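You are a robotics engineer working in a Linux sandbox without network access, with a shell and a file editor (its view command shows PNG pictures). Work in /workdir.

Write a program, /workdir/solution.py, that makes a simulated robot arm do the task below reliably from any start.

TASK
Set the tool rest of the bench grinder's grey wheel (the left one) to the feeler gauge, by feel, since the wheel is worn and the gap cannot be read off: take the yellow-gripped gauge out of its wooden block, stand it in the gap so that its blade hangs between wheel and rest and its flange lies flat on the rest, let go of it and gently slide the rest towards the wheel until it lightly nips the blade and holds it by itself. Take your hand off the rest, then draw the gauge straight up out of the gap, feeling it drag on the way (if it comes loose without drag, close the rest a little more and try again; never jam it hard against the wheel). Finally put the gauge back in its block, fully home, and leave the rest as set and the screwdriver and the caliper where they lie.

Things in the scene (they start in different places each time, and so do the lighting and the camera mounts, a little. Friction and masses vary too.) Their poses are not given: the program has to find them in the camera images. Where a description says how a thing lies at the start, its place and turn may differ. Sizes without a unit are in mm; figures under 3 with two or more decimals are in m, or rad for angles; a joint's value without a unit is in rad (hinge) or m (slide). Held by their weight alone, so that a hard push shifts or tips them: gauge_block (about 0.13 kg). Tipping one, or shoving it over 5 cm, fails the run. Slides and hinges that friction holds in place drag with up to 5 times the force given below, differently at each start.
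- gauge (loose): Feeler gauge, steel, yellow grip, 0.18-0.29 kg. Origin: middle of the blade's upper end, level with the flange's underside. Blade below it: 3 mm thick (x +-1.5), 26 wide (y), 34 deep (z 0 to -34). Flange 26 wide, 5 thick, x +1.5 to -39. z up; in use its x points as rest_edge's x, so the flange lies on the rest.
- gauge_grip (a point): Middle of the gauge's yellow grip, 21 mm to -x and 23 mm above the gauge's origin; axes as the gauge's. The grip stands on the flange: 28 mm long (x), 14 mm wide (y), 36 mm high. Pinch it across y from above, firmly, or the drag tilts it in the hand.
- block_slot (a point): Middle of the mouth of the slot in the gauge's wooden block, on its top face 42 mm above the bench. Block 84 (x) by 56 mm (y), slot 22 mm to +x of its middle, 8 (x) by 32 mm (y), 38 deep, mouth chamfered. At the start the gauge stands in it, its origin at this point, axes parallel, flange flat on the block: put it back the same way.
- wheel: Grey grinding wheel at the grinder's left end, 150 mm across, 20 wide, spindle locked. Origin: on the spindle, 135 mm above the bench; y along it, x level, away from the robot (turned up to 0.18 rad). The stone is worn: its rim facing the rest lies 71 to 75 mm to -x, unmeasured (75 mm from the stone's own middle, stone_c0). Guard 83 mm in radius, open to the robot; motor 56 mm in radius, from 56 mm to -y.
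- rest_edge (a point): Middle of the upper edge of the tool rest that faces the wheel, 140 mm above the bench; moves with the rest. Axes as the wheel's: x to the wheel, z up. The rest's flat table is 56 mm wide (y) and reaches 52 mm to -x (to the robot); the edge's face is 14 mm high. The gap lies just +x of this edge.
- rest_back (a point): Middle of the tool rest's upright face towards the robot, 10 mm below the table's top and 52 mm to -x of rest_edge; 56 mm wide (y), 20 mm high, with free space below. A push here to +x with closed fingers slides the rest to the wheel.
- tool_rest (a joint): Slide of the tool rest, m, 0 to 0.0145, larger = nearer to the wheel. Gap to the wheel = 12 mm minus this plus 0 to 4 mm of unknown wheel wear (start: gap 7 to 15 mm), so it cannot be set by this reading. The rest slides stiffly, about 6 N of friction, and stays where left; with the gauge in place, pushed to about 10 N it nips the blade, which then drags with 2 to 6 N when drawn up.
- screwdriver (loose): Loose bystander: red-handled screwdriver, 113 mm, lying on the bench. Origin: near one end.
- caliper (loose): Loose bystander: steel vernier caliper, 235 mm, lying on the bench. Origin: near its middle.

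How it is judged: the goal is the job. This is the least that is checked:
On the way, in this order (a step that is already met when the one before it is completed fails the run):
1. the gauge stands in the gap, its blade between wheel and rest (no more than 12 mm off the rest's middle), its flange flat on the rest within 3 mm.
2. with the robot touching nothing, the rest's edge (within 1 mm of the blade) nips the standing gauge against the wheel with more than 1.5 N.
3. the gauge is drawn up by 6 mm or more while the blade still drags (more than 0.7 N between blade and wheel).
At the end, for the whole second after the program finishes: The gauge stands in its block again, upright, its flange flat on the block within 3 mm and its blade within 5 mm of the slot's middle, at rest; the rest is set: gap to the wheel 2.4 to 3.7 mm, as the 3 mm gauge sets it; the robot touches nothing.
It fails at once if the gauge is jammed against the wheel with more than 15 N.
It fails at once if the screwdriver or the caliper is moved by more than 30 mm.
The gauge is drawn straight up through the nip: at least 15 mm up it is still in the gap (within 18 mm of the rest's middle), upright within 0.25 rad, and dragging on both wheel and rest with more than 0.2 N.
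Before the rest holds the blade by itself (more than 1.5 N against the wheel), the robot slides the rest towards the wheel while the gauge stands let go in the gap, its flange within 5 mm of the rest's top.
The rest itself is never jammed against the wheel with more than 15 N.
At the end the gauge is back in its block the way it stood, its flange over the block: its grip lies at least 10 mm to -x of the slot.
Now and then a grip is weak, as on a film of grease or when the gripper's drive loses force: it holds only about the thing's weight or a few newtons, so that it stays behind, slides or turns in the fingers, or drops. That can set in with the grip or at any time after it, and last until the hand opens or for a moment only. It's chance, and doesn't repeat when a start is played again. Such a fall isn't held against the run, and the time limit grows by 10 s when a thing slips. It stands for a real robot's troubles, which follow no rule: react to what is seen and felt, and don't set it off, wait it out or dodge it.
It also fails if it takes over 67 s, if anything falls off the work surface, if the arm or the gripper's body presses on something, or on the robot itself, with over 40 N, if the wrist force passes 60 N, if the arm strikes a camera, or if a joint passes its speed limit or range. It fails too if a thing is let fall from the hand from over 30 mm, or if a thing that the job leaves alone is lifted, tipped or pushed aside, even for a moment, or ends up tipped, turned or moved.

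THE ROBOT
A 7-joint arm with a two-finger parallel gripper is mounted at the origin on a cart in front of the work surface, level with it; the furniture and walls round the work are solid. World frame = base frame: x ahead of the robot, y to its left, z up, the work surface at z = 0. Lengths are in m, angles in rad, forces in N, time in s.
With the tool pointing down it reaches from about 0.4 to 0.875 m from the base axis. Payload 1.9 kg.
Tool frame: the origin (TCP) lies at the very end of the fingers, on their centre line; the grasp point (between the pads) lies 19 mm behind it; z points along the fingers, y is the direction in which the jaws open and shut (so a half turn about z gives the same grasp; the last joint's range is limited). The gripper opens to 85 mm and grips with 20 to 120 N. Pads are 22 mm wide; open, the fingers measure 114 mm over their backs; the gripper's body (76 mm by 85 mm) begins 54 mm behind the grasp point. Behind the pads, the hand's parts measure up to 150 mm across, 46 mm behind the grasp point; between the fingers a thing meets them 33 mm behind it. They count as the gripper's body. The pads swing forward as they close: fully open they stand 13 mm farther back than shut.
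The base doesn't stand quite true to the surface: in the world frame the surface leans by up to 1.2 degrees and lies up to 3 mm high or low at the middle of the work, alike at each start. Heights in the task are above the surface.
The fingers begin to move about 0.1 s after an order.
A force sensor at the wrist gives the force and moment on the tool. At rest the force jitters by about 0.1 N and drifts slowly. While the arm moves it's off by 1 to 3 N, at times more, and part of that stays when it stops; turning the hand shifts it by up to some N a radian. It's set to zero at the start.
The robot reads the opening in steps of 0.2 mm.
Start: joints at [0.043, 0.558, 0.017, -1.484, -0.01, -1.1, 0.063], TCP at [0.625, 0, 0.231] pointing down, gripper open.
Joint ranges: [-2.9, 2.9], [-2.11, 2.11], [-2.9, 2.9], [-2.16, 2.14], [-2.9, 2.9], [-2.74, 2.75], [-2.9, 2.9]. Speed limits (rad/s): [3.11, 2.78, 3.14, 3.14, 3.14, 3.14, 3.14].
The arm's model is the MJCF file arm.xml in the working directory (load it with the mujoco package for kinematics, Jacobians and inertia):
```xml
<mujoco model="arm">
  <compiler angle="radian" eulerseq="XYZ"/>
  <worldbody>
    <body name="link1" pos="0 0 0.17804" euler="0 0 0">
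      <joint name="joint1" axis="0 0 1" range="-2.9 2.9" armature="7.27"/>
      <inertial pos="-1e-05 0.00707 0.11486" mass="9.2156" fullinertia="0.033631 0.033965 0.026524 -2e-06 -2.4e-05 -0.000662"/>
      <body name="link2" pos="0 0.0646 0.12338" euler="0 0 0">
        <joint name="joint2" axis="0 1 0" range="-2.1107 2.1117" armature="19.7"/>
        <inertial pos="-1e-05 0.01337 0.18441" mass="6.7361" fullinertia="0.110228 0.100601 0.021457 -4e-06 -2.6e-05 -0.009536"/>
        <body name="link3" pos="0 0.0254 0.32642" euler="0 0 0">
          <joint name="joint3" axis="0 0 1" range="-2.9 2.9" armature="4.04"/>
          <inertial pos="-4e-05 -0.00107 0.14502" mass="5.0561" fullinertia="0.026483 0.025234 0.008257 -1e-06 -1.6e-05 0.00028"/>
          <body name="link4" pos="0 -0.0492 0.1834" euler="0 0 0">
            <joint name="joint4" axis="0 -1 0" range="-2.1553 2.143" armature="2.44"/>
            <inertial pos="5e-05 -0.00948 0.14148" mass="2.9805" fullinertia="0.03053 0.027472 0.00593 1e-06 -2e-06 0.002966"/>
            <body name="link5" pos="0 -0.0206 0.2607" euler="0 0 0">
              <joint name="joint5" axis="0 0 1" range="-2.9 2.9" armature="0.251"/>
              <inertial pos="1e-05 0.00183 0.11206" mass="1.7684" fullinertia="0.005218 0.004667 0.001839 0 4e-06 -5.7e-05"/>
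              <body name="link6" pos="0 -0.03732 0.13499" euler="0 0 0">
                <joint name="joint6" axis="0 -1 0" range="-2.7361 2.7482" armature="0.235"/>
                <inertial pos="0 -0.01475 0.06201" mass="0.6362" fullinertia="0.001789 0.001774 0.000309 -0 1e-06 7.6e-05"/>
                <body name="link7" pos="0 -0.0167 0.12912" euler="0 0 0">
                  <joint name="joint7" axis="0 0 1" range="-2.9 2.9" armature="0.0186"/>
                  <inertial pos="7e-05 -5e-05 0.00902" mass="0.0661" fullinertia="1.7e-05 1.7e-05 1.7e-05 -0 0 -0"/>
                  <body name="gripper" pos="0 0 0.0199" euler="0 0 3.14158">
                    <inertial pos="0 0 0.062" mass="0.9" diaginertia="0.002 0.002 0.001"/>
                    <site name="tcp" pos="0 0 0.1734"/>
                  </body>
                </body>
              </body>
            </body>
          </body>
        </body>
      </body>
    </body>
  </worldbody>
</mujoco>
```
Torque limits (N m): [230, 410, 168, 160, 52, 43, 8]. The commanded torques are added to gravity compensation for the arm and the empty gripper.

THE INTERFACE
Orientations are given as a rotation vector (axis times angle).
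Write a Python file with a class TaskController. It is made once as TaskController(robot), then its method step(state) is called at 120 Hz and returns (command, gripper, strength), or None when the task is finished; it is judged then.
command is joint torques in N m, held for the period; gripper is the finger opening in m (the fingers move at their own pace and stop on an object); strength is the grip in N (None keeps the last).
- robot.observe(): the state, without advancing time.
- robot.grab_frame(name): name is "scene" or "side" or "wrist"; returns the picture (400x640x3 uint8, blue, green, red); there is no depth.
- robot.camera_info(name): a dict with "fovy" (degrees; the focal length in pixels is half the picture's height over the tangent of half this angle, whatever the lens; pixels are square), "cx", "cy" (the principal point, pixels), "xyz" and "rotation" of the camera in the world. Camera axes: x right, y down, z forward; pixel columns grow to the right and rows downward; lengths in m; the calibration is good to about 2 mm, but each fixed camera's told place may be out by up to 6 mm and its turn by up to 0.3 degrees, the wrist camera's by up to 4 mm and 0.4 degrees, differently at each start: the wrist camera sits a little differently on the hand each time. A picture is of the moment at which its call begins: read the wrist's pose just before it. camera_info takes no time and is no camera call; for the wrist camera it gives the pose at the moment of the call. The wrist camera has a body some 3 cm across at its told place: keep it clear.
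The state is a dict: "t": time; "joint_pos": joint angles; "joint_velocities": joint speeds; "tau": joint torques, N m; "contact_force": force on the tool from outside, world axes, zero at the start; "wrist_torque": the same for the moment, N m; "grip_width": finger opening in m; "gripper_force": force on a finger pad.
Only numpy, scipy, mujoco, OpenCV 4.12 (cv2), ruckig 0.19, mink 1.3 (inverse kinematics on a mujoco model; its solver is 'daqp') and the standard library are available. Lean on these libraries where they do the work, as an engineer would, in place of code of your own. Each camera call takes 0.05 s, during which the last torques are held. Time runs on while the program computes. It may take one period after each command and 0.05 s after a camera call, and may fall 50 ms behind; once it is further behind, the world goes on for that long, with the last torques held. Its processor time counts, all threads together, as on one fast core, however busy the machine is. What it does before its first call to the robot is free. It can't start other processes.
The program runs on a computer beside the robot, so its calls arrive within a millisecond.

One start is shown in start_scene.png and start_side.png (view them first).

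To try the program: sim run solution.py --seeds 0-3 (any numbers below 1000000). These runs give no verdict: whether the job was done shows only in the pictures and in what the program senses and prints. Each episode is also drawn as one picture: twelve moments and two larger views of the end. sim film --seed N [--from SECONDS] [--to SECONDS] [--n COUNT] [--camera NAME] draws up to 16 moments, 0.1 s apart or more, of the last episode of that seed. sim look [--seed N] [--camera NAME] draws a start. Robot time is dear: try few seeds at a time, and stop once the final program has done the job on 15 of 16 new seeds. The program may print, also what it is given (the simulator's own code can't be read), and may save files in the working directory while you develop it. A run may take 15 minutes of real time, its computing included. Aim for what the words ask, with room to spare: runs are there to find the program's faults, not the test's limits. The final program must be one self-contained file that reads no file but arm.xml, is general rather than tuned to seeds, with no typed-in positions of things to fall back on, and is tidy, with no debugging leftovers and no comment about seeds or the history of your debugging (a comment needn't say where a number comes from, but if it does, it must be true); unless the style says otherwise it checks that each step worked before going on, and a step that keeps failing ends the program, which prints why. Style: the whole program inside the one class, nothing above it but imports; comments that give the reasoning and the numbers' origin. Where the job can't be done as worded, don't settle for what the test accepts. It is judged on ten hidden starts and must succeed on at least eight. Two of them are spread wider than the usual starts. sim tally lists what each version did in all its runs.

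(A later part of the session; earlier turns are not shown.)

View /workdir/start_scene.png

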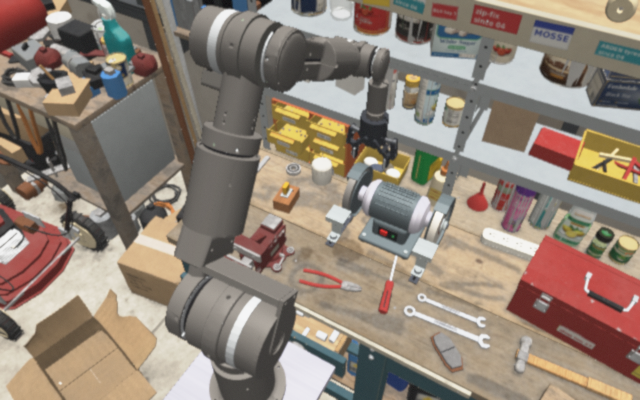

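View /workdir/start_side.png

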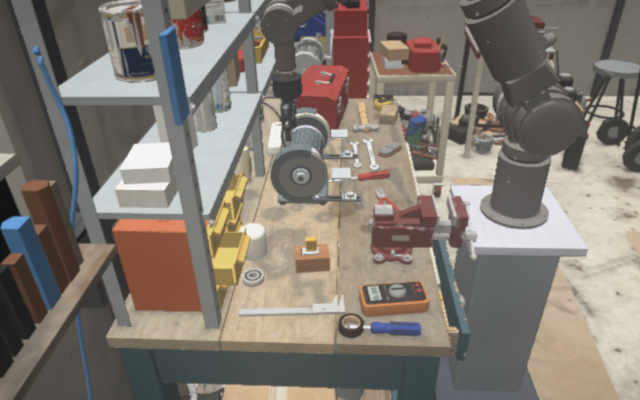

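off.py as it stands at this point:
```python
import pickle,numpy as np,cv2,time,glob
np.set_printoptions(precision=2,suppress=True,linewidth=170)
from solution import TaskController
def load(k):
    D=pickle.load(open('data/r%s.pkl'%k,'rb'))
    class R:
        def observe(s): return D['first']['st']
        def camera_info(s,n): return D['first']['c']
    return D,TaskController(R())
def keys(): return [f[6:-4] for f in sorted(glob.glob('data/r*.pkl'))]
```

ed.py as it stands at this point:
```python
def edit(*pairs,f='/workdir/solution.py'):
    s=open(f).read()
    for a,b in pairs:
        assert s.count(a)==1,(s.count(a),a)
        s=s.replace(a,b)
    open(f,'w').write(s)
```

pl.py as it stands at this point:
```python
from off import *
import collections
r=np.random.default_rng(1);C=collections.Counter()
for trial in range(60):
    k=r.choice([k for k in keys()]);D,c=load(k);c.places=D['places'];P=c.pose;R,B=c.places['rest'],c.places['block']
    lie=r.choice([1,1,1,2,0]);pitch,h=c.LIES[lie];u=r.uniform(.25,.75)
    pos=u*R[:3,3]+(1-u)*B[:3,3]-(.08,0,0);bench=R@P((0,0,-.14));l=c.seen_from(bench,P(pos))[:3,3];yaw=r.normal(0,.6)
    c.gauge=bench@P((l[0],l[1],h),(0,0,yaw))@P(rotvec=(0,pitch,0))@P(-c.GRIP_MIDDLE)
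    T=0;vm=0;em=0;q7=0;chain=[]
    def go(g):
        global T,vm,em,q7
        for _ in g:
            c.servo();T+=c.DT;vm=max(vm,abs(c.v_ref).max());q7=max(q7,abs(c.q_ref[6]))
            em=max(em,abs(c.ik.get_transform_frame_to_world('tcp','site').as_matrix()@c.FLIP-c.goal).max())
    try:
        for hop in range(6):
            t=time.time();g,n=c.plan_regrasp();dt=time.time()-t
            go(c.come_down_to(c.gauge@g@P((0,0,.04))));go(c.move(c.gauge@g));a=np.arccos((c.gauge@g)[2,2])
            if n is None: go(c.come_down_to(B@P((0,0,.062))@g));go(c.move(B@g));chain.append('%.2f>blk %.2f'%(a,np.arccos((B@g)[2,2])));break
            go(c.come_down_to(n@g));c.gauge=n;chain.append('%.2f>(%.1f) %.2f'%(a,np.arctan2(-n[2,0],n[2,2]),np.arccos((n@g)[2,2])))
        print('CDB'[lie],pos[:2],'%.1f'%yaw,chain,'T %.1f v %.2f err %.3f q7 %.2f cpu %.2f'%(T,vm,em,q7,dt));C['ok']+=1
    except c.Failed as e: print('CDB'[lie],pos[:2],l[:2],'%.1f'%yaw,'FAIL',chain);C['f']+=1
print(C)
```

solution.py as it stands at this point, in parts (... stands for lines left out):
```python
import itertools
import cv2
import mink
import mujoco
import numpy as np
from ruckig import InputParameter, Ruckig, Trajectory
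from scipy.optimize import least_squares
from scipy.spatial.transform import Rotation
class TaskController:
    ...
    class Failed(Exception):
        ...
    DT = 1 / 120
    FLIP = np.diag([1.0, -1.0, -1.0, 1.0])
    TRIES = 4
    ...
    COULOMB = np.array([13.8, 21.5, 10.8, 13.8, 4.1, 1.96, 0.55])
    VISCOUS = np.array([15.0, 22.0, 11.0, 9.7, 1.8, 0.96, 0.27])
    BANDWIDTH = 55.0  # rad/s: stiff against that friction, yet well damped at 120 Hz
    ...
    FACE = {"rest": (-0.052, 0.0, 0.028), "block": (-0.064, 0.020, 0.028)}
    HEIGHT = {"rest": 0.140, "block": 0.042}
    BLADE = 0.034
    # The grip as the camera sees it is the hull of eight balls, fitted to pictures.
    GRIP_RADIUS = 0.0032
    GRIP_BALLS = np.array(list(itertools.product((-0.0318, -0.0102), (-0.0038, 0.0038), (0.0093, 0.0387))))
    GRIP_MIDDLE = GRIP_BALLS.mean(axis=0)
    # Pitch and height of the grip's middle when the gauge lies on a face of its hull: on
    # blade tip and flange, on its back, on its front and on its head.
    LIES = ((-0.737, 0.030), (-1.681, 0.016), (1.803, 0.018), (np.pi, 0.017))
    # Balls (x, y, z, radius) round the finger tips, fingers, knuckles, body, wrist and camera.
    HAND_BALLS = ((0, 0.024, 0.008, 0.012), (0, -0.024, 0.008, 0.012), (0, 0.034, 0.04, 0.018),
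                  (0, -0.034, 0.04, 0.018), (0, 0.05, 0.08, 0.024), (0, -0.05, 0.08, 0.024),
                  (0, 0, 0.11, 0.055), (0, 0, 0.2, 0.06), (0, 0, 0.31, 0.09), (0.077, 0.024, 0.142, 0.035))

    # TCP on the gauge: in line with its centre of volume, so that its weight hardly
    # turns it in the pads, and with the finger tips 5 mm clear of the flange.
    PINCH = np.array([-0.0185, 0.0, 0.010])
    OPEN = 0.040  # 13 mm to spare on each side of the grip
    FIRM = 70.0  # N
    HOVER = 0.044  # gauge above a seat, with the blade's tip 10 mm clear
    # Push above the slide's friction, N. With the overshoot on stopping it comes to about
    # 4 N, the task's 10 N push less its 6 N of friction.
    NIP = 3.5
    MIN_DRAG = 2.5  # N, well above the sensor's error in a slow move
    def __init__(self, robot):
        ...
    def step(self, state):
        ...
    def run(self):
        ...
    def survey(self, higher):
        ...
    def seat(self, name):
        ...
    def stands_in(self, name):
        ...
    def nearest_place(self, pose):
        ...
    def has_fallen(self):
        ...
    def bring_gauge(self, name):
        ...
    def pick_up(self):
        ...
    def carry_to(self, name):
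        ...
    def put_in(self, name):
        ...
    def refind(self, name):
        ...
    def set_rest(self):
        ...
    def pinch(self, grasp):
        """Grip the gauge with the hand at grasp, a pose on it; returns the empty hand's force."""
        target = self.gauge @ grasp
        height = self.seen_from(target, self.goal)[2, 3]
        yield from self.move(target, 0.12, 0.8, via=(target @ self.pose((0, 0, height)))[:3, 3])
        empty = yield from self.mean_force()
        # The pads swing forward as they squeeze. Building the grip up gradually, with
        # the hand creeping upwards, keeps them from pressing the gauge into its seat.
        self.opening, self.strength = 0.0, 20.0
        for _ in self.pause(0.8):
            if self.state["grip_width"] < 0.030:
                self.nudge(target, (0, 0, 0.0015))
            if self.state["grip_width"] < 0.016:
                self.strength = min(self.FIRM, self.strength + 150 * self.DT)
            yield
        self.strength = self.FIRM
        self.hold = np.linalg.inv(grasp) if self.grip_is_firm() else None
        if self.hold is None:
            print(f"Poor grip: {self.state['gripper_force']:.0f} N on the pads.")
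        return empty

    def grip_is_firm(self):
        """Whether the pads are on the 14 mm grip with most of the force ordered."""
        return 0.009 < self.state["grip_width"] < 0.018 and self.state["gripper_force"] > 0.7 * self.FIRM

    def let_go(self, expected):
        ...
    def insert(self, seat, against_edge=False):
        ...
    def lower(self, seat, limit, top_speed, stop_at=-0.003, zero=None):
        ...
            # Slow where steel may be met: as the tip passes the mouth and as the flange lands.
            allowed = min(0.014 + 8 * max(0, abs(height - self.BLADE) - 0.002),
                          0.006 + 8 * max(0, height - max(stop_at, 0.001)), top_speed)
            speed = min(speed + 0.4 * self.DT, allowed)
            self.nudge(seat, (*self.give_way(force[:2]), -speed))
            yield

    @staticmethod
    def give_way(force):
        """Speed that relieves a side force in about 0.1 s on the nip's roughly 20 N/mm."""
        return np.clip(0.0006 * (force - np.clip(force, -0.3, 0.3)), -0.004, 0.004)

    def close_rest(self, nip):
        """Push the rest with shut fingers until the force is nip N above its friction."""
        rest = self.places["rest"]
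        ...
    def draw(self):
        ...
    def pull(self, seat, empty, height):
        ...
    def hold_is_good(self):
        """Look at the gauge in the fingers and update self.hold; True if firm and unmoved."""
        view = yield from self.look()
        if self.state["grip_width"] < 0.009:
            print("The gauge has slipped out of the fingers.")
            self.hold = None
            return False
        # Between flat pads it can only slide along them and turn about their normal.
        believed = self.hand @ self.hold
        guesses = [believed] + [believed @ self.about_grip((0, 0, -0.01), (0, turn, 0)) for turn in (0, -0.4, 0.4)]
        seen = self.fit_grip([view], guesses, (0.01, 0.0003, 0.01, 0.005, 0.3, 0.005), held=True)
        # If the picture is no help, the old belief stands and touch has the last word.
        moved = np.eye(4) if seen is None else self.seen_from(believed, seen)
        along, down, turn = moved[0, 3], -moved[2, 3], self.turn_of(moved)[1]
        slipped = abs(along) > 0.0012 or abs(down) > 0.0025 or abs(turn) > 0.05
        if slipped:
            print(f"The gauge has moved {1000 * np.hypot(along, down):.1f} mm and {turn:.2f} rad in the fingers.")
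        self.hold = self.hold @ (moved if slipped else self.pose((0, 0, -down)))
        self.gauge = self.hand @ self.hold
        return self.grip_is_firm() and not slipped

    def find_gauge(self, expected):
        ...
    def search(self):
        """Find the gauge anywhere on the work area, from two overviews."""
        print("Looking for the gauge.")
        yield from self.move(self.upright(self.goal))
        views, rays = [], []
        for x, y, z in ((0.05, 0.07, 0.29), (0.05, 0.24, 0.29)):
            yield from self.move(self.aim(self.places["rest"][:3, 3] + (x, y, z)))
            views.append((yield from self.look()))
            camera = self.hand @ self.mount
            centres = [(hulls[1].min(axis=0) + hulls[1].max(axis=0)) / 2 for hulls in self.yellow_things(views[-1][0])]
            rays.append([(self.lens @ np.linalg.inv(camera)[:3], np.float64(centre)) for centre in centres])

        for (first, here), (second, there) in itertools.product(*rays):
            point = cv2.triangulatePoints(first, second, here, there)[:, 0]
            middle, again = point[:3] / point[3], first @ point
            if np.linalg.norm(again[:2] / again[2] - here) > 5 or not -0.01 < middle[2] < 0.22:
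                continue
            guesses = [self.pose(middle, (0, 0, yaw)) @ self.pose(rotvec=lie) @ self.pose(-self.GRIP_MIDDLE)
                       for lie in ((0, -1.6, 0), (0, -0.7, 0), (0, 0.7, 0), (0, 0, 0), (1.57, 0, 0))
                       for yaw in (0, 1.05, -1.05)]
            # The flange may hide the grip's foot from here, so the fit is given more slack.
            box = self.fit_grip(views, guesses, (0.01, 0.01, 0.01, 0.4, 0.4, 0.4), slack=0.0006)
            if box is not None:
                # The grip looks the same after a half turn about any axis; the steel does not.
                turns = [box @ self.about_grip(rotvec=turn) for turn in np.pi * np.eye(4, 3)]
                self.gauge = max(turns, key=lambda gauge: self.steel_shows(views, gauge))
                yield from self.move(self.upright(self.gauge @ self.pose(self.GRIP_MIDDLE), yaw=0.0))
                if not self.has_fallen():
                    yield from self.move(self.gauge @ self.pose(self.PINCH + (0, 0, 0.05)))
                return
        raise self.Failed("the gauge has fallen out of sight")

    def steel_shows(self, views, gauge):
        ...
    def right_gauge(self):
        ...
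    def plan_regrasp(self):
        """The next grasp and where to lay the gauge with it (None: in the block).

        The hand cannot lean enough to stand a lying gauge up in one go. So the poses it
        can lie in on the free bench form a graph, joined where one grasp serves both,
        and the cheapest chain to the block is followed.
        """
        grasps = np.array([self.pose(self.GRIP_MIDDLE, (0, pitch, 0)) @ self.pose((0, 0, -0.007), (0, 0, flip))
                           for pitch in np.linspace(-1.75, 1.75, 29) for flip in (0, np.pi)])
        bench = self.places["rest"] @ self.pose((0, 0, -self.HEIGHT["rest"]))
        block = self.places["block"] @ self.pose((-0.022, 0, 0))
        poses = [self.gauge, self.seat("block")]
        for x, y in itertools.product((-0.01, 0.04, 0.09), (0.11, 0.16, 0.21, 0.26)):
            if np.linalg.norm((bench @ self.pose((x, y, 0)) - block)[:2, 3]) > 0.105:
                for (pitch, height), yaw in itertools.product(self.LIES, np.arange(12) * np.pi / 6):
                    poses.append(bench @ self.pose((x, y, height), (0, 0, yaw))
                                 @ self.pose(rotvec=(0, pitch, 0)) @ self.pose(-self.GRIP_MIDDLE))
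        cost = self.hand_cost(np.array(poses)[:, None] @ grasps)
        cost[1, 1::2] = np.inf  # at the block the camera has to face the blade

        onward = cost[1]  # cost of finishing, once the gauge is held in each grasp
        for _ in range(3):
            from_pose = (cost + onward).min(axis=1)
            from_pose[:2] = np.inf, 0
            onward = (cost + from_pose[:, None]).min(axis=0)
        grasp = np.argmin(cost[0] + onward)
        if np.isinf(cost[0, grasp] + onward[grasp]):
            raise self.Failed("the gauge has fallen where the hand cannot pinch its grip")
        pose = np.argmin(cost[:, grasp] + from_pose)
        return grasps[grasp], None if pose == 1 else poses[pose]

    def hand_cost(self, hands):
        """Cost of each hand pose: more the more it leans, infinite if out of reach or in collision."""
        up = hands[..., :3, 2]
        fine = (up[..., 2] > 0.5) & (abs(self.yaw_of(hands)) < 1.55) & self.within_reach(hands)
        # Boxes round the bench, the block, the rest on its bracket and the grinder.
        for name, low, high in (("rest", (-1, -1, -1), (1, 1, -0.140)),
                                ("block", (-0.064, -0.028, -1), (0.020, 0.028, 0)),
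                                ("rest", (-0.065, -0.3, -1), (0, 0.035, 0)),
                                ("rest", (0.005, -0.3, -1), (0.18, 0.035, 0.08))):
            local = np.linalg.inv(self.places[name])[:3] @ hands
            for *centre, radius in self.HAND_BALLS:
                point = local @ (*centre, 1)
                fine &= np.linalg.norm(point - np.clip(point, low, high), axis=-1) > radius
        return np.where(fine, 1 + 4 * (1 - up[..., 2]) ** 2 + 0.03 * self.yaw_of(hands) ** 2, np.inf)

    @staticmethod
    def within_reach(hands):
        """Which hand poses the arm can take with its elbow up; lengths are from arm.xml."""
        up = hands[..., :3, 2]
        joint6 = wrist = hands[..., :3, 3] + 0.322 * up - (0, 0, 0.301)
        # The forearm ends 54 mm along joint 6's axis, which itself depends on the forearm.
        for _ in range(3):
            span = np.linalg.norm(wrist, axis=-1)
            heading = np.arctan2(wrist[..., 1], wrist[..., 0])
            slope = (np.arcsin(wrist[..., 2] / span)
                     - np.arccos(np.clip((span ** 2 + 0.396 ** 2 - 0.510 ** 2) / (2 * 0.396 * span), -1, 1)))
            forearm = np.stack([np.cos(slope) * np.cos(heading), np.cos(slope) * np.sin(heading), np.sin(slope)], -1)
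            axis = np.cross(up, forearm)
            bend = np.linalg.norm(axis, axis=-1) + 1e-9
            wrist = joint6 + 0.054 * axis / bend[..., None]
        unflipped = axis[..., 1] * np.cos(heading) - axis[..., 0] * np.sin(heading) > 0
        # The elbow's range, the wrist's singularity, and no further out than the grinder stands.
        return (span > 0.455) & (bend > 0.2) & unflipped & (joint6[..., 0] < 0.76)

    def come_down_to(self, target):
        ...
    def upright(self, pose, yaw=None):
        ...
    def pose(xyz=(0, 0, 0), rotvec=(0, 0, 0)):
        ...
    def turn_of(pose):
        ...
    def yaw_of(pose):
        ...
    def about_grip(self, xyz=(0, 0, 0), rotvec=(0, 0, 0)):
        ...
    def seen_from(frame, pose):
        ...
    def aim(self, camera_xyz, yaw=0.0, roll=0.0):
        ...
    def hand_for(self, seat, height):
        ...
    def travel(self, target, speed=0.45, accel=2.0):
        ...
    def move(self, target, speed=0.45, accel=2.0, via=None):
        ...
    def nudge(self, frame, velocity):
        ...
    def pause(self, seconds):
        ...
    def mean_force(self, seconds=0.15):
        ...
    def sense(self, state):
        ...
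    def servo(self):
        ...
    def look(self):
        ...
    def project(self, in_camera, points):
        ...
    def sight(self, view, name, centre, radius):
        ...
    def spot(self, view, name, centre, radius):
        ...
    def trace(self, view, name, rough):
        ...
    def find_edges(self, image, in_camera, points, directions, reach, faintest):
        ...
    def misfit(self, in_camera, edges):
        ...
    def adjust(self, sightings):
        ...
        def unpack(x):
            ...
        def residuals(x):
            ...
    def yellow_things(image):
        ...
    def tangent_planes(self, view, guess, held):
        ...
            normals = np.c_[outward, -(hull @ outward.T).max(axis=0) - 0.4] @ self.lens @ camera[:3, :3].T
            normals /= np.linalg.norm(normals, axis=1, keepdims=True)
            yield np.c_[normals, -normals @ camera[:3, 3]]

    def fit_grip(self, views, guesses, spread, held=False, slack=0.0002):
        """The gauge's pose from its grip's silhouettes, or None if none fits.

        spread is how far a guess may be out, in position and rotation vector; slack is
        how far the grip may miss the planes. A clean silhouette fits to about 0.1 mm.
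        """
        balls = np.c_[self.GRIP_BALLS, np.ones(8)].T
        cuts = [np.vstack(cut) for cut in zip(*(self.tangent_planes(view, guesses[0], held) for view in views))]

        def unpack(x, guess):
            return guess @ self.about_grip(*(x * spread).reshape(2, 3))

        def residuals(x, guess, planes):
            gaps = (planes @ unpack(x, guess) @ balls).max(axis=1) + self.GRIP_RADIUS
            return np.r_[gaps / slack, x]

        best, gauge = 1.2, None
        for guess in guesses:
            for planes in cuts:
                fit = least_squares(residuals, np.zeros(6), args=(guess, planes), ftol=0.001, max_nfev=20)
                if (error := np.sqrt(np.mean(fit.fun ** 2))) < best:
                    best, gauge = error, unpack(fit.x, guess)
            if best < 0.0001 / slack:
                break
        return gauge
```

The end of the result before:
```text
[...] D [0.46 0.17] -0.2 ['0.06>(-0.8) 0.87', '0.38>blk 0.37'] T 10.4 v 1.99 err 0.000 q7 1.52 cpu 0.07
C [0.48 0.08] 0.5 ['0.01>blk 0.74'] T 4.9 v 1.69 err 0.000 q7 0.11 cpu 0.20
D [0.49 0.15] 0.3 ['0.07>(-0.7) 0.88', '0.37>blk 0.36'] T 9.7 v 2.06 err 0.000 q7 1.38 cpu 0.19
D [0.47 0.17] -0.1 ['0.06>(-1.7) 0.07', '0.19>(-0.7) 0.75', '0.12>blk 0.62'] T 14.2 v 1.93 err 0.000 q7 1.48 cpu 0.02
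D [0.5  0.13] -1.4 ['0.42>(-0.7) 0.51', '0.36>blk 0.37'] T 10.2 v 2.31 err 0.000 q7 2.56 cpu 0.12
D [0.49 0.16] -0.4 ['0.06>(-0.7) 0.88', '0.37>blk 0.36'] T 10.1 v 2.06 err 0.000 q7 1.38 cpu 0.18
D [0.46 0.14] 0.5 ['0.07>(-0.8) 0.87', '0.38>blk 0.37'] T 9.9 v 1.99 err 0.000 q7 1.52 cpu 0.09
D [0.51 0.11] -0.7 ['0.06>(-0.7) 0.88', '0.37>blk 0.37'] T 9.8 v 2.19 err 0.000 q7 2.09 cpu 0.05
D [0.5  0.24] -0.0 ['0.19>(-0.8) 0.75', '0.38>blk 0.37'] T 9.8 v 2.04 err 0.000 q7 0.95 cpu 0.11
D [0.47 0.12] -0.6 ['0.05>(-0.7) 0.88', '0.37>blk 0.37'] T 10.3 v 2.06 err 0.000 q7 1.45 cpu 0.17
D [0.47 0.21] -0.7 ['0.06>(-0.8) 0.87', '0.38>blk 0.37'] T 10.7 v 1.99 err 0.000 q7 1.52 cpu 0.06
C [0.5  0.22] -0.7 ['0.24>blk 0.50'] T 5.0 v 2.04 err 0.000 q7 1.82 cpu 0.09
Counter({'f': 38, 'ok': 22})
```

```bash
cd /workdir; cat > inject.py <<'E'

_Log = TaskController
class TaskController(_Log):
    PLAN = {'45154': 'drop1', '46921': 'drop2', '48591': 'loose', '45891': 'slide'}
    def __init__(s, robot):
        super().__init__(robot); s.mode = s.PLAN.get(s.key); s.until = None; s.n = 0; print('MODE', s.mode)
    def close_rest(s, nip):
        s.n += 1
        yield from super().close_rest(0.3 if s.mode == 'loose' and s.n == 1 else nip)
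    def bring_gauge(s, name):
        if s.mode == 'slide' and name == 'block': s.places['block'] = s.places['block'] @ s.pose((-0.008, 0, 0))
        yield from super().bring_gauge(name)
    def step(s, st):
        out = super().step(st)
        if out is None: return None
        if s.until is None and s.hold is not None:
            l = s.seen_from(s.places['rest'], s.hand)[:3, 3]
            if s.mode == 'drop1' and 0.1 < l[1] < 0.26: s.until = st['t'] + 0.35
            if s.mode == 'drop2' and s.n and l[1] > 0.06: s.until = st['t'] + 0.35
            if s.mode == 'slide' and s.n and l[2] > 0.018: s.until = st['t'] + 2.0
        if s.until and st['t'] < s.until: return out[0], max(out[1], 0.0155), out[2]
        return out
E
cat solution.py logger.py inject.py > dev.py; sim run dev.py --seeds 0,9,15,4
```

```text
seed 0: stopped at 5.03 s: the program stopped with an error, or used up its computing time (5.03 s, 0.08 s of it while the program computed)
  peaks (forces smoothed over 0.04 s; joint_speed as a share of its limit): {'wrist_N': 2.49, 'joint_speed': 0.46}
  printed:
    Traceback (most recent call last):
      File "/workdir/dev.py", line 973, in step
        out = super().step(st)
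      File "/workdir/dev.py", line 953, in step
        try: out = super().step(st)
                   ~~~~~~~~~~~~^^^^
      File "/workdir/dev.py", line 98, in step
        next(self.job)
        ~~~~^^^^^^^^^^
      File "/workdir/dev.py", line 110, in run
        if (yield from self.survey(0.012 * attempt)):
            ^^^^^^^^^^^^^^^^^^^^^^^^^^^^^^^^^^^^^^^
      File "/workdir/dev.py", line 156, in survey
        seen = self.fit_grip([view], self.gauge, (0.01, 0.01, 0.003, 0.02, 0.02, 0.05))
      File "/workdir/dev.py", line 945, in fit_grip
        r = super().fit_grip(views, guess, spread, held, **k); guess = guess[0]
      File "/workdir/dev.py", line 904, in fit_grip
        cuts = [np.vstack(cut) for cut in zip(*(self.tangent_planes(view, guesses[0], held) for view in views))]
                                          ~~~^^^^^^^^^^^^^^^^^^^^^^^^^^^^^^^^^^^^^^^^^^^^^^^^^^^^^^^^^^^^^^^^^^
      File "/workdir/dev.py", line 886, in tangent_planes
        expected = tuple(self.project(self.seen_from(camera, guess), self.GRIP_MIDDLE))
                         ~~~~~~~~~~~~^^^^^^^^^^^^^^^^^^^^^^^^^^^^^^^^^^^^^^^^^^^^^^^^^
      File "/workdir/dev.py", line 725, in project
        rays = (points @ in_camera[:3, :3].T + in_camera[:3, 3]) @ self.lens.T
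                         ~~~~~~~~~^^^^^^^^
    IndexError: too many indices for array: array is 1-dimensional, but 2 were indexed
    MODE drop1
    mount [-1.88 -2.49  1.15] [2.41 4.36 2.73] up [  1.42 -13.33] inl [80, 80, 76, 72, 79]
    rest [568.93 -13.71 138.21] -0.17  block [565.3  265.63  43.93] 0.35
    KEY 45154 w None travel 3.4
seed 9: stopped at 5.08 s: the program stopped with an error, or used up its computing time (5.08 s, 0.07 s of it while the program computed)
  peaks (forces smoothed over 0.04 s; joint_speed as a share of its limit): {'wrist_N': 2.67, 'joint_speed': 0.56}
  printed:
    Traceback (most recent call last):
      File "/workdir/dev.py", line 973, in step
        out = super().step(st)
      File "/workdir/dev.py", line 953, in step
        try: out = super().step(st)
                   ~~~~~~~~~~~~^^^^
      File "/workdir/dev.py", line 98, in step
        next(self.job)
        ~~~~^^^^^^^^^^
      File "/workdir/dev.py", line 110, in run
        if (yield from self.survey(0.012 * attempt)):
            ^^^^^^^^^^^^^^^^^^^^^^^^^^^^^^^^^^^^^^^
      File "/workdir/dev.py", line 156, in survey
        seen = self.fit_grip([view], self.gauge, (0.01, 0.01, 0.003, 0.02, 0.02, 0.05))
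      File "/workdir/dev.py", line 945, in fit_grip
        r = super().fit_grip(views, guess, spread, held, **k); guess = guess[0]
      File "/workdir/dev.py", line 904, in fit_grip
        cuts = [np.vstack(cut) for cut in zip(*(self.tangent_planes(view, guesses[0], held) for view in views))]
                                          ~~~^^^^^^^^^^^^^^^^^^^^^^^^^^^^^^^^^^^^^^^^^^^^^^^^^^^^^^^^^^^^^^^^^^
      File "/workdir/dev.py", line 886, in tangent_planes
        expected = tuple(self.project(self.seen_from(camera, guess), self.GRIP_MIDDLE))
                         ~~~~~~~~~~~~^^^^^^^^^^^^^^^^^^^^^^^^^^^^^^^^^^^^^^^^^^^^^^^^^
      File "/workdir/dev.py", line 725, in project
        rays = (points @ in_camera[:3, :3].T + in_camera[:3, 3]) @ self.lens.T
                         ~~~~~~~~~^^^^^^^^
    IndexError: too many indices for array: array is 1-dimensional, but 2 were indexed
    MODE drop2
    mount [-1.64 -1.14  1.38] [-3.94 -1.12 -0.1 ] up [ -9.21 -12.16] inl [78, 80, 74, 75, 80]
    rest [542.66 -32.84 138.99] 0.10  block [614.6  266.64  45.28] -0.05
    KEY 46921 w None travel 3.4
seed 15: stopped at 4.64 s: the program stopped with an error, or used up its computing time (4.64 s, 0.07 s of it while the program computed)
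  peaks (forces smoothed over 0.04 s; joint_speed as a share of its limit): {'wrist_N': 2.23, 'joint_speed': 0.48}
  printed:
    Traceback (most recent call last):
      File "/workdir/dev.py", line 973, in step
        out = super().step(st)
      File "/workdir/dev.py", line 953, in step
        try: out = super().step(st)
                   ~~~~~~~~~~~~^^^^
      File "/workdir/dev.py", line 98, in step
        next(self.job)
        ~~~~^^^^^^^^^^
      File "/workdir/dev.py", line 110, in run
        if (yield from self.survey(0.012 * attempt)):
            ^^^^^^^^^^^^^^^^^^^^^^^^^^^^^^^^^^^^^^^
      File "/workdir/dev.py", line 156, in survey
        seen = self.fit_grip([view], self.gauge, (0.01, 0.01, 0.003, 0.02, 0.02, 0.05))
      File "/workdir/dev.py", line 945, in fit_grip
        r = super().fit_grip(views, guess, spread, held, **k); guess = guess[0]
      File "/workdir/dev.py", line 904, in fit_grip
        cuts = [np.vstack(cut) for cut in zip(*(self.tangent_planes(view, guesses[0], held) for view in views))]
                                          ~~~^^^^^^^^^^^^^^^^^^^^^^^^^^^^^^^^^^^^^^^^^^^^^^^^^^^^^^^^^^^^^^^^^^
      File "/workdir/dev.py", line 886, in tangent_planes
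        expected = tuple(self.project(self.seen_from(camera, guess), self.GRIP_MIDDLE))
                         ~~~~~~~~~~~~^^^^^^^^^^^^^^^^^^^^^^^^^^^^^^^^^^^^^^^^^^^^^^^^^
      File "/workdir/dev.py", line 725, in project
        rays = (points @ in_camera[:3, :3].T + in_camera[:3, 3]) @ self.lens.T
                         ~~~~~~~~~^^^^^^^^
    IndexError: too many indices for array: array is 1-dimensional, but 2 were indexed
    MODE loose
    mount [2.61 0.6  2.16] [5.91 4.05 0.73] up [-7.2  -9.85] inl [80, 77, 72, 73, 79]
    rest [517.8   53.43 140.25] 0.13  block [565.37 182.42  43.86] 0.33
    KEY 48591 w None travel 3.4
seed 4: stopped at 4.83 s: the program stopped with an error, or used up its computing time (4.83 s, 0.06 s of it while the program computed)
  peaks (forces smoothed over 0.04 s; joint_speed as a share of its limit): {'wrist_N': 2.51, 'joint_speed': 0.46}
  printed:
    Traceback (most recent call last):
      File "/workdir/dev.py", line 973, in step
        out = super().step(st)
      File "/workdir/dev.py", line 953, in step
        try: out = super().step(st)
                   ~~~~~~~~~~~~^^^^
      File "/workdir/dev.py", line 98, in step
        next(self.job)
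        ~~~~^^^^^^^^^^
      File "/workdir/dev.py", line 110, in run
        if (yield from self.survey(0.012 * attempt)):
            ^^^^^^^^^^^^^^^^^^^^^^^^^^^^^^^^^^^^^^^
      File "/workdir/dev.py", line 156, in survey
        seen = self.fit_grip([view], self.gauge, (0.01, 0.01, 0.003, 0.02, 0.02, 0.05))
      File "/workdir/dev.py", line 945, in fit_grip
        r = super().fit_grip(views, guess, spread, held, **k); guess = guess[0]
      File "/workdir/dev.py", line 904, in fit_grip
        cuts = [np.vstack(cut) for cut in zip(*(self.tangent_planes(view, guesses[0], held) for view in views))]
                                          ~~~^^^^^^^^^^^^^^^^^^^^^^^^^^^^^^^^^^^^^^^^^^^^^^^^^^^^^^^^^^^^^^^^^^
      File "/workdir/dev.py", line 886, in tangent_planes
        expected = tuple(self.project(self.seen_from(camera, guess), self.GRIP_MIDDLE))
                         ~~~~~~~~~~~~^^^^^^^^^^^^^^^^^^^^^^^^^^^^^^^^^^^^^^^^^^^^^^^^^
      File "/workdir/dev.py", line 725, in project
        rays = (points @ in_camera[:3, :3].T + in_camera[:3, 3]) @ self.lens.T
                         ~~~~~~~~~^^^^^^^^
    IndexError: too many indices for array: array is 1-dimensional, but 2 were indexed
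    MODE slide
    mount [-0.22  0.33 -0.06] [2.95 1.52 2.5 ] up [ -8.88 -11.56] inl [80, 80, 79, 74, 80]
    rest [579.31  16.19 136.88] -0.15  block [583.03 214.21  41.19] 0.04
    KEY 45891 w None travel 3.4
seed 0 drawn, picture: /workdir/pics/film_26_0.png
seed 4 drawn, picture: /workdir/pics/film_26_4.png
seed 9 drawn, picture: /workdir/pics/film_26_9.png
seed 15 drawn, picture: /workdir/pics/film_26_15.png
4 run
```

```bash
cd /workdir; sed -i 's/self.fit_grip(\[view\], self.gauge, /self.fit_grip([view], [self.gauge], /' solution.py; grep -n "fit_grip(" solution.py; cat solution.py logger.py inject.py > dev.py; sim run dev.py --seeds 0 | tail -40
```

```text
156:        seen = self.fit_grip([view], [self.gauge], (0.01, 0.01, 0.003, 0.02, 0.02, 0.05))
431:        seen = self.fit_grip([view], guesses, (0.01, 0.0003, 0.01, 0.005, 0.3, 0.005), held=True)
445:        self.gauge = self.fit_grip([view], [expected], (0.01, 0.01, 0.01, 0.1, 0.2, 0.2))
451:            flat = self.fit_grip([view], [self.seat(name)], spread)
477:            box = self.fit_grip(views, guesses, (0.01, 0.01, 0.01, 0.4, 0.4, 0.4), slack=0.0006)
897:    def fit_grip(self, views, guesses, spread, held=False, slack=0.0002):
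seed 0: ran (14.36 s, 0.47 s of it while the program computed)
  peaks (forces smoothed over 0.04 s; joint_speed as a share of its limit): {'wrist_N': 3.71, 'joint_speed': 0.46}
  printed:
    MODE drop1
    mount [-1.89 -2.53  1.19] [2.36 4.37 2.78] up [  1.5  -13.26] inl [80, 80, 75, 72, 79]
    rest [568.94 -13.69 138.15] -0.17  block [565.31 265.65  43.85] 0.35
       fit 5.0 free [-0.28 -0.06  0.01] [-9. -0.  0.]
       fit 8.2 held [-0.14  0.01 -0.38] [-1.  6. -0.]
    The gauge has slipped out of the fingers.
       fit none
    Looking for the gauge.
    Stopped: the gauge has fallen out of sight
    KEY 45154 w 2.508270684730137 travel 3.4, pinch 5.0, travel 8.2, let_go 10.2, search 10.7
seed 0 drawn, picture: /workdir/pics/film_27_0.png
1 run
```

```bash
cd /workdir; cp data/r45154.pkl data/fall1.pkl; python -c "
from off import *
D,c=load('45154');T=[]
for v in D['views'][-2:]:
    im=cv2.resize(v[0],None,fx=1.5,fy=1.5)
    for t in c.yellow_things(v[0]):
        print([cv2.contourArea(h) for h in t]);cv2.polylines(im,[(t[1]*1.5).round().astype(np.int32)],True,(255,0,0))
    T.append(im)
cv2.imwrite('n.png',np.hstack(T))"
```

View /workdir/n.png

```text
[847.75, 880.375, 907.375, 940.0]
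[696.875, 721.125, 739.5, 771.25]
```

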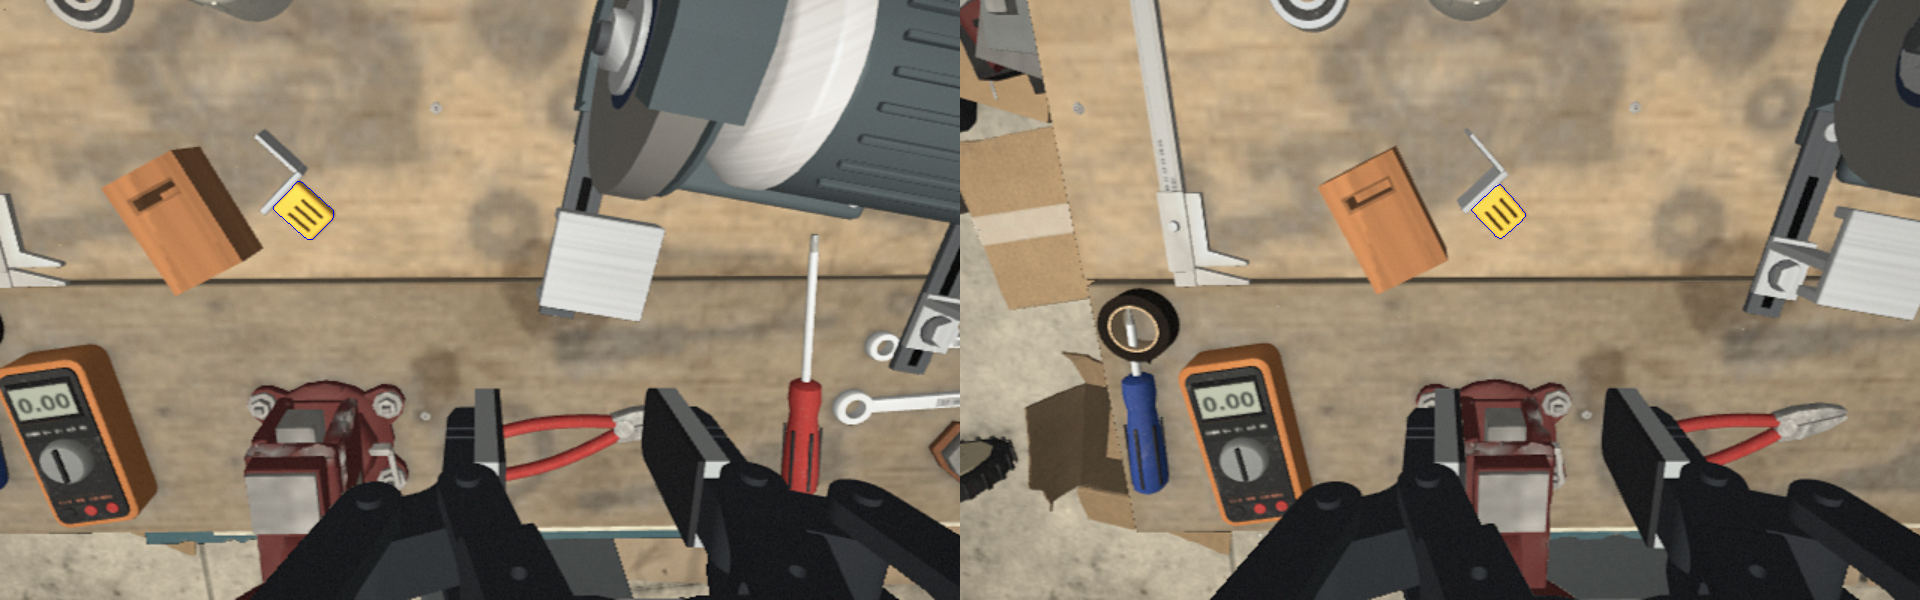

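```bash
cd /workdir; python - <<'E'
from ed import edit
s=open('solution.py').read()
def between(a,b): i=s.index(a);return s[i:s.index(b,i)]
edit((between('    # Pitch and height of the grip','\n    # TCP on the gauge'),'''    # Rotation vector and height of the grip's middle when the gauge lies on a face of its
    # hull: on blade tip and flange, on its back, its front, its head and either side.
    LIES = (((0, -0.737, 0), 0.030), ((0, -1.681, 0), 0.016), ((0, 1.803, 0), 0.018),
            ((0, np.pi, 0), 0.017), ((1.736, 0, 0), 0.010), ((-1.736, 0, 0), 0.010))
    # Balls (x, y, z, radius) on the pads' corners, fingers, knuckles, body, wrist and camera.
    HAND_BALLS = (*itertools.product((-0.011, 0.011), (-0.026, 0.026), (0,), (0.002,)),
                  (0, 0.03, 0.03, 0.016), (0, -0.03, 0.03, 0.016), (0, 0.05, 0.08, 0.024), (0, -0.05, 0.08, 0.024),
                  (0, 0, 0.11, 0.055), (0, 0, 0.2, 0.06), (0, 0, 0.31, 0.09), (0.077, 0.024, 0.142, 0.035))
'''),
(between('        grasps = np.array([self.pose(self.GRIP_MIDDLE','        bench = self.places["rest"] @'),'''        # Jaws across the grip's width or, for a gauge on its side, across its length.
        grasps = np.array([self.pose(self.GRIP_MIDDLE, (0, 0, quarter * np.pi / 2))
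                           @ self.pose(rotvec=(0, pitch, 0)) @ self.pose((0, 0, -depth))
                           for quarter in range(4) for pitch in np.linspace(-1.75, 1.75, 29)
                           for depth in ((0.004, -0.001) if quarter % 2 else (0.007,))])
'''),
('for (pitch, height), yaw in','for (lie, height), yaw in'),
('@ self.pose(rotvec=(0, pitch, 0)) @ self.pose(-self.GRIP_MIDDLE))','@ self.pose(rotvec=lie) @ self.pose(-self.GRIP_MIDDLE))'),
('''        cost[1, 1::2] = np.inf  # at the block the camera has to face the blade
''',''),
(between('        up = hands[..., :3, 2]\n        fine =','    @staticmethod\n    def within_reach'),'''        rise, yaw = hands[..., 2, 2], self.yaw_of(hands)
        usable = (rise > 0.5) & (abs(yaw) < 1.55)
        hands = hands[usable]
        fine = self.within_reach(hands)
        # Boxes round the bench, the block, the rest on its bracket and the grinder.
        for name, low, high in (("rest", (-1, -1, -1), (1, 1, -0.140)),
                                ("block", (-0.064, -0.028, -1), (0.020, 0.028, 0)),
                                ("rest", (-0.065, -0.3, -1), (0, 0.035, 0)),
                                ("rest", (0.005, -0.3, -1), (0.18, 0.035, 0.08))):
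            local = np.linalg.inv(self.places[name])[:3] @ hands
            for *centre, radius in self.HAND_BALLS:
                point = local @ (*centre, 1)
                fine &= np.linalg.norm(point - np.clip(point, low, high), axis=-1) > radius
        usable[usable] = fine
        return np.where(usable, 1 + 4 * (1 - rise) ** 2 + 0.03 * yaw ** 2, np.inf)

'''),
('''            if self.state["grip_width"] < 0.030:''','''            if self.state["grip_width"] < 0.035:'''),
('''            if self.state["grip_width"] < 0.016:''','''            if self.state["gripper_force"] > 2:'''),
('are on the 14 mm grip with','are on the 14 by 28 mm grip with'),('< 0.018 and self.state["gripper_force"]','< 0.031 and self.state["gripper_force"]'),
(between('        guesses = [believed] +','        if slipped:\n'),'''        normal = abs(self.hold[1, :3])
        guesses = [believed] + [believed @ self.about_grip((0, 0, -0.01), turn * normal) for turn in (0, -0.4, 0.4)]
        seen = self.fit_grip([view], guesses, np.r_[0.0103 - 0.01 * normal, 0.005 + 0.3 * normal], held=True)
        # If the picture is no help, the old belief stands and touch has the last word.
        moved = np.eye(4) if seen is None else self.seen_from(believed, seen)
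        along, down, turn = np.hypot(*moved[:2, 3]), -moved[2, 3], self.turn_of(moved) @ normal
        slipped = along > 0.0013 or abs(down) > 0.0025 or abs(turn) > 0.05
'''),
('OPEN = 0.040  # 13 mm to spare on each side of the grip','OPEN = 0.042  # room to spare beside the grip, while the hand stays slim'))
E
cat > se.py <<'E'
from off import *
import sys
D,c=load(sys.argv[1]);c.places=D['places'];c.mount=D['mount']
V=iter([v for v in D['views'][4:] if v[1][2,3]>.26][int(sys.argv[2]) if len(sys.argv)>2 else 0:])
def look():
    v=next(V);c.hand=v[1];return v[:2];yield
c.look=look
f=c.fit_grip
def fg(*a,**k):
    print('guess',a[1][0]@np.r_[c.GRIP_MIDDLE,1]*1e3);return f(*a,**k)
c.fit_grip=fg
import solution
ls=solution.least_squares
def l2(*a,**k):
    r=ls(*a,**k);print('%.2f'%np.sqrt(np.mean(r.fun**2)),end=' ');return r
solution.least_squares=l2
t=time.time()
for _ in c.search():pass
print(time.time()-t,c.gauge,[c.steel_shows([v[:2] for v in D['views'][-2:]],c.gauge@c.about_grip(rotvec=t)) for t in np.pi*np.eye(4,3)])
for i in range(5):
    t=time.time();g,n=c.plan_regrasp();print(time.time()-t,np.arccos((c.gauge@g)[2,2]),g[:3,1],'blk' if n is None else n[2],np.arccos(((c.places['block'] if n is None else n)@g)[2,2]))
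    if n is None:break
    c.gauge=n
E
python se.py 45154
```

```text
Looking for the gauge.
guess [ 554.15  181.55   15.92 1000.  ]
2.33 1.37 1.74 1.73 2.01 1.82 1.72 1.72 2.80 2.90 2.93 3.06 2.78 2.89 2.92 3.07 2.02 1.83 1.73 1.72 2.79 2.89 2.92 3.06 1.39 1.29 1.30 1.43 2.80 2.90 2.94 4.48 2.58 1.99 1.75 3.20 2.78 2.88 2.91 3.05 2.77 2.88 2.90 3.05 2.58 1.99 1.87 1.75 3.37 3.39 3.43 3.39 3.70 3.51 3.45 3.35 2.29 1.26 1.27 1.72 
Traceback (most recent call last):
  File "/workdir/se.py", line 18, in <module>
    for _ in c.search():pass
             ~~~~~~~~^^
  File "/workdir/solution.py", line 488, in search
    raise self.Failed("the gauge has fallen out of sight")
solution.TaskController.Failed: the gauge has fallen out of sight
```

```bash
cd /workdir; python -c "
from off import *
from scipy.optimize import least_squares
D,c=load('45154');c.places=D['places'];c.mount=D['mount'];V=[v[:2] for v in D['views'][-2:]];P=c.pose
g=P((.554,.1815,.0159),(0,0,-1.05))@P(rotvec=(1.57,0,0))@P(-c.GRIP_MIDDLE)
pl=np.vstack([list(c.tangent_planes(v,g,False))[1] for v in V]);balls=np.c_[c.GRIP_BALLS,np.ones(8)].T
U=lambda x:g@c.about_grip(x[:3]*.01,x[3:]*.4)
gap=lambda x:((pl@U(x)@balls).max(1)+c.GRIP_RADIUS)/.001
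for f in (gap,lambda x:np.where(gap(x)>0,.3*np.arcsinh(gap(x)/.3),gap(x))):
  r=least_squares(f,np.zeros(6));print(r.nfev,gap(r.x).round(1),U(r.x)[:3,:3],U(r.x)@np.r_[c.GRIP_MIDDLE,1]*1e3)
"
```

```text
11 [ 0.6  0.7  0.8  0.6  0.4  0.1 -0.  -0.1 -0.   0.1 -0.2 -0.5 -0.6  1.7  1.4  0.5 -0.2 -0.2 -0.1 -0.2 -0.1  0.   0.  -0.5 -0.8 -1.1 -1.3 -1.4 -1.6 -1.8 -1.8 -0.8 -0.3
 -0.5 -0.1  0.2 -0.  -0.2 -0.2 -0.2 -0.3  0.   0.1  0.   0.   0.1  0.   0.   0.1 -0.2 -1.  -1.  -0.9 -0.7 -0.4 -0.1  0.2  0.6  1.   1.6  1.8  1.6  1.4  1.3  1.   0.8
  0.6  0.5  0.8 -0.1 -0.1 -0.1] [[ 0.68 -0.35 -0.65]
 [-0.73 -0.43 -0.53]
 [-0.09  0.83 -0.55]] [ 553.49  180.99   15.26 1000.  ]
14 [ 0.2 -0.   0.1  0.1 -0.  -0.2 -0.2 -0.1  0.   0.3  0.  -0.1 -0.2 -0.1  0.2  0.  -0.1 -0.2 -0.1 -0.2 -0.2  0.   0.4  0.4  0.3  0.1  0.1  0.2 -0.1 -0.2 -0.3 -0.3 -0.1
 -0.   0.2  0.2  0.2  0.1  0.1  0.1  0.1  0.   0.1  0.1  0.1  0.2  0.2  0.2  0.3  0.1 -0.2  0.1  0.7  1.4  2.1  2.7  3.3  3.8  4.3  4.5  4.5  4.   3.4  2.8  2.1  1.3
  0.6  0.  -0.2 -0.  -0.   0. ] [[ 0.68 -0.16 -0.72]
 [-0.73 -0.16 -0.66]
 [-0.01  0.97 -0.22]] [ 553.88  182.07   11.9  1000.  ]
```

```bash
cd /workdir; python - <<'E'
from ed import edit
edit(('''            # The flange may hide the grip's foot from here, so the fit is given more slack.
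''',''),('slack=0.0006)','part_hidden=True)'),('held=False, slack=0.0002):','held=False, part_hidden=False):'),
('''        spread is how far a guess may be out, in position and rotation vector; slack is
        how far the grip may miss the planes. A clean silhouette fits to about 0.1 mm.
        """
''','''        spread is how far a guess may be out, in position and rotation vector. A clean
        silhouette fits to about 0.1 mm. If the flange may hide a part of the grip, the
        model is let off lightly for sticking out of the silhouette.
        """
        slack = 0.0004 if part_hidden else 0.0002
'''),
('''            gaps = (planes @ unpack(x, guess) @ balls).max(axis=1) + self.GRIP_RADIUS
            return np.r_[gaps / slack, x]''','''            gaps = ((planes @ unpack(x, guess) @ balls).max(axis=1) + self.GRIP_RADIUS) / slack
            return np.r_[np.minimum(gaps, np.arcsinh(gaps)) if part_hidden else gaps, x]'''),('slack = 0.0004','slack = 0.0005'))
s=open('pl.py').read().replace("pitch,h=c.LIES[lie]","rv,h=c.LIES[lie]").replace("P(rotvec=(0,pitch,0))","P(rotvec=rv)").replace("[1,1,1,2,0]","[1,1,2,4,5]").replace("'CDB'","'CDBESS'").replace("-(.08,0,0)","-(r.uniform(0,.08),0,0)")
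open('pl.py','w').write(s)
E
python se.py 45154; python pl.py
```

```text
Looking for the gauge.
guess [ 554.15  181.55   15.92 1000.  ]
1.19 1.14 1.16 1.29 1.24 1.15 1.14 1.23 3.51 3.65 3.75 3.97 2.35 2.46 2.55 3.05 1.26 1.17 1.16 1.24 2.33 2.44 2.53 2.69 1.28 1.17 1.15 1.23 1.29 1.18 1.17 1.25 3.51 3.89 3.76 3.98 2.35 2.46 2.55 3.02 2.34 2.45 2.54 2.69 3.87 3.89 3.46 2.70 3.70 3.89 3.98 4.23 2.30 2.41 2.51 2.66 1.15 1.07 1.10 1.20 0.5526182651519775 [[ 0.68 -0.18 -0.71  0.59]
 [-0.74 -0.18 -0.65  0.18]
 [-0.01  0.97 -0.26  0.02]
 [ 0.    0.    0.    1.  ]] [np.float64(0.6121520684635039), np.float64(0.6709892809404794), np.float64(1.5061809416658047), np.float64(1.8999999999999995)]
B [0.56 0.04] [-0.03  0.06] -0.8 FAIL []
D [0.5  0.06] [-0.06  0.07] 0.3 FAIL []
B [0.54 0.19] [0.01 0.22] 0.3 FAIL []
D [0.52 0.12] [0.   0.06] 0.4 FAIL []
D [0.53 0.12] [0.02 0.07] -0.2 FAIL []
S [0.49 0.13] 0.6 ['0.02>(-3.1) 0.03', '0.85>blk 0.86'] T 12.1 v 1.98 err 0.000 q7 2.74 cpu 0.05
S [0.5  0.14] [-0.02  0.08] -0.3 FAIL []
D [0.5  0.11] [-0.02  0.06] 1.3 FAIL []
S [0.53 0.09] [-0.06  0.06] 0.4 FAIL []
D [0.54 0.11] [-0.05  0.09] 0.1 FAIL []
S [0.53 0.08] [-0.06  0.06] -0.0 FAIL []
S [0.53 0.08] [0.01 0.07] 0.0 FAIL []
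D [0.49 0.08] [-0.06  0.07] 0.2 FAIL []
D [0.52 0.13] [0.   0.09] 0.5 FAIL []
S [0.48 0.13] [-0.09  0.06] -0.7 FAIL []
D [0.54 0.19] -0.6 ['0.31>(-0.8) 0.62', '0.38>blk 0.37'] T 10.2 v 2.24 err 0.000 q7 2.04 cpu 0.07
S [0.56 0.14] [-0.03  0.12] 0.1 FAIL []
S [0.53 0.1 ] [0.01 0.04] 0.7 FAIL []
S [0.52 0.09] [0.01 0.08] 0.2 FAIL []
S [0.5  0.05] [-0.09  0.06] -0.1 FAIL []
S [0.47 0.13] [-0.07  0.13] -1.0 FAIL []
S [0.48 0.23] [-0.03  0.19] -0.4 FAIL []
D [0.51 0.15] 0.5 ['0.18>(-0.7) 0.75', '0.37>blk 0.37'] T 9.4 v 2.07 err 0.000 q7 1.39 cpu 0.09
D [0.57 0.25] 0.6 ['0.45>(-0.7) 0.51', '0.37>blk 0.37'] T 10.5 v 2.32 err 0.000 q7 1.92 cpu 0.07
D [0.53 0.17] -0.9 ['0.31>(-0.8) 0.62', '0.38>blk 0.37'] T 10.4 v 2.15 err 0.000 q7 2.15 cpu 0.07
S [0.48 0.11] [-0.11  0.12] -0.1 FAIL []
S [0.52 0.15] [-0.07  0.15] -0.5 FAIL []
S [0.54 0.19] [0.02 0.13] -0.4 FAIL []
D [0.48 0.14] [-0.04  0.1 ] 0.0 FAIL []
D [0.51 0.14] -0.6 ['0.17>(-0.7) 0.75', '0.37>blk 0.37'] T 10.2 v 2.07 err 0.000 q7 1.68 cpu 0.10
B [0.49 0.13] [-0.08  0.06] -1.5 FAIL []
B [0.56 0.07] [0.   0.08] -0.8 FAIL []
D [0.56 0.13] -0.2 ['0.19>(-0.7) 0.75', '0.37>blk 0.37'] T 10.5 v 1.75 err 0.000 q7 1.54 cpu 0.06
S [0.5  0.09] [-0.08  0.09] -0.1 FAIL []
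B [0.49 0.12] [-0.04  0.06] 0.0 FAIL []
D [0.55 0.19] -0.0 ['0.19>(-0.8) 0.75', '0.38>blk 0.37'] T 9.7 v 2.04 err 0.000 q7 0.95 cpu 0.11
B [0.52 0.13] [-0.   0.1] -0.1 FAIL []
B [0.48 0.17] [-0.03  0.11] 0.5 FAIL []
D [0.53 0.12] [0.01 0.07] 1.3 FAIL []
D [0.54 0.17] -0.7 ['0.31>(-0.7) 0.63', '0.12>blk 0.62'] T 9.6 v 2.17 err 0.000 q7 2.12 cpu 0.02
D [0.5  0.12] [-0.02  0.08] 0.5 FAIL []
B [0.55 0.21] [0.05 0.16] 0.4 FAIL []
D [0.47 0.09] [-0.04  0.04] -0.4 FAIL []
S [0.51 0.19] [-0.    0.15] -0.0 FAIL []
D [0.46 0.11] -0.3 ['0.07>(-1.7) 0.08', '0.80>blk 0.86'] T 10.8 v 2.13 err 0.000 q7 2.68 cpu 0.08
S [0.54 0.11] [-0.06  0.12] 0.3 FAIL []
D [0.5 0.1] [-0.02  0.09] 0.0 FAIL []
S [0.5  0.05] [-0.06  0.06] 0.1 FAIL []
D [0.58 0.09] [-0.01  0.07] 0.7 FAIL []
D [0.57 0.12] -1.0 ['0.55>(-0.7) 0.38', '0.24>blk 0.49'] T 10.1 v 2.10 err 0.000 q7 2.57 cpu 0.09
B [0.5  0.14] [-0.09  0.14] -0.6 FAIL []
S [0.52 0.04] [-0.04  0.05] 0.2 FAIL []
S [0.57 0.1 ] [0.06 0.09] 1.1 FAIL []
B [0.51 0.06] [-0.01  0.05] -0.4 FAIL []
D [0.53 0.23] -0.7 ['0.43>(-0.7) 0.51', '0.37>blk 0.37'] T 10.0 v 2.25 err 0.000 q7 2.51 cpu 0.12
D [0.54 0.12] [0.02 0.07] 0.0 FAIL []
D [0.52 0.14] [0.   0.08] -0.1 FAIL []
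D [0.51 0.14] [-0.02  0.14] 0.3 FAIL []
B [0.47 0.05] [-0.05  0.05] 0.2 FAIL []
S [0.48 0.06] [-0.04  0.05] 0.2 FAIL []
Counter({'f': 48, 'ok': 12})
Traceback (most recent call last):
  File "/workdir/se.py", line 21, in <module>
    t=time.time();g,n=c.plan_regrasp();print(time.time()-t,np.arccos((c.gauge@g)[2,2]),g[:3,1],'blk' if n is None else n[2],np.arccos(((c.places['block'] if n is None else n)@g)[2,2]))
                      ~~~~~~~~~~~~~~^^
  File "/workdir/solution.py", line 548, in plan_regrasp
    raise self.Failed("the gauge has fallen where the hand cannot pinch its grip")
solution.TaskController.Failed: the gauge has fallen where the hand cannot pinch its grip
```

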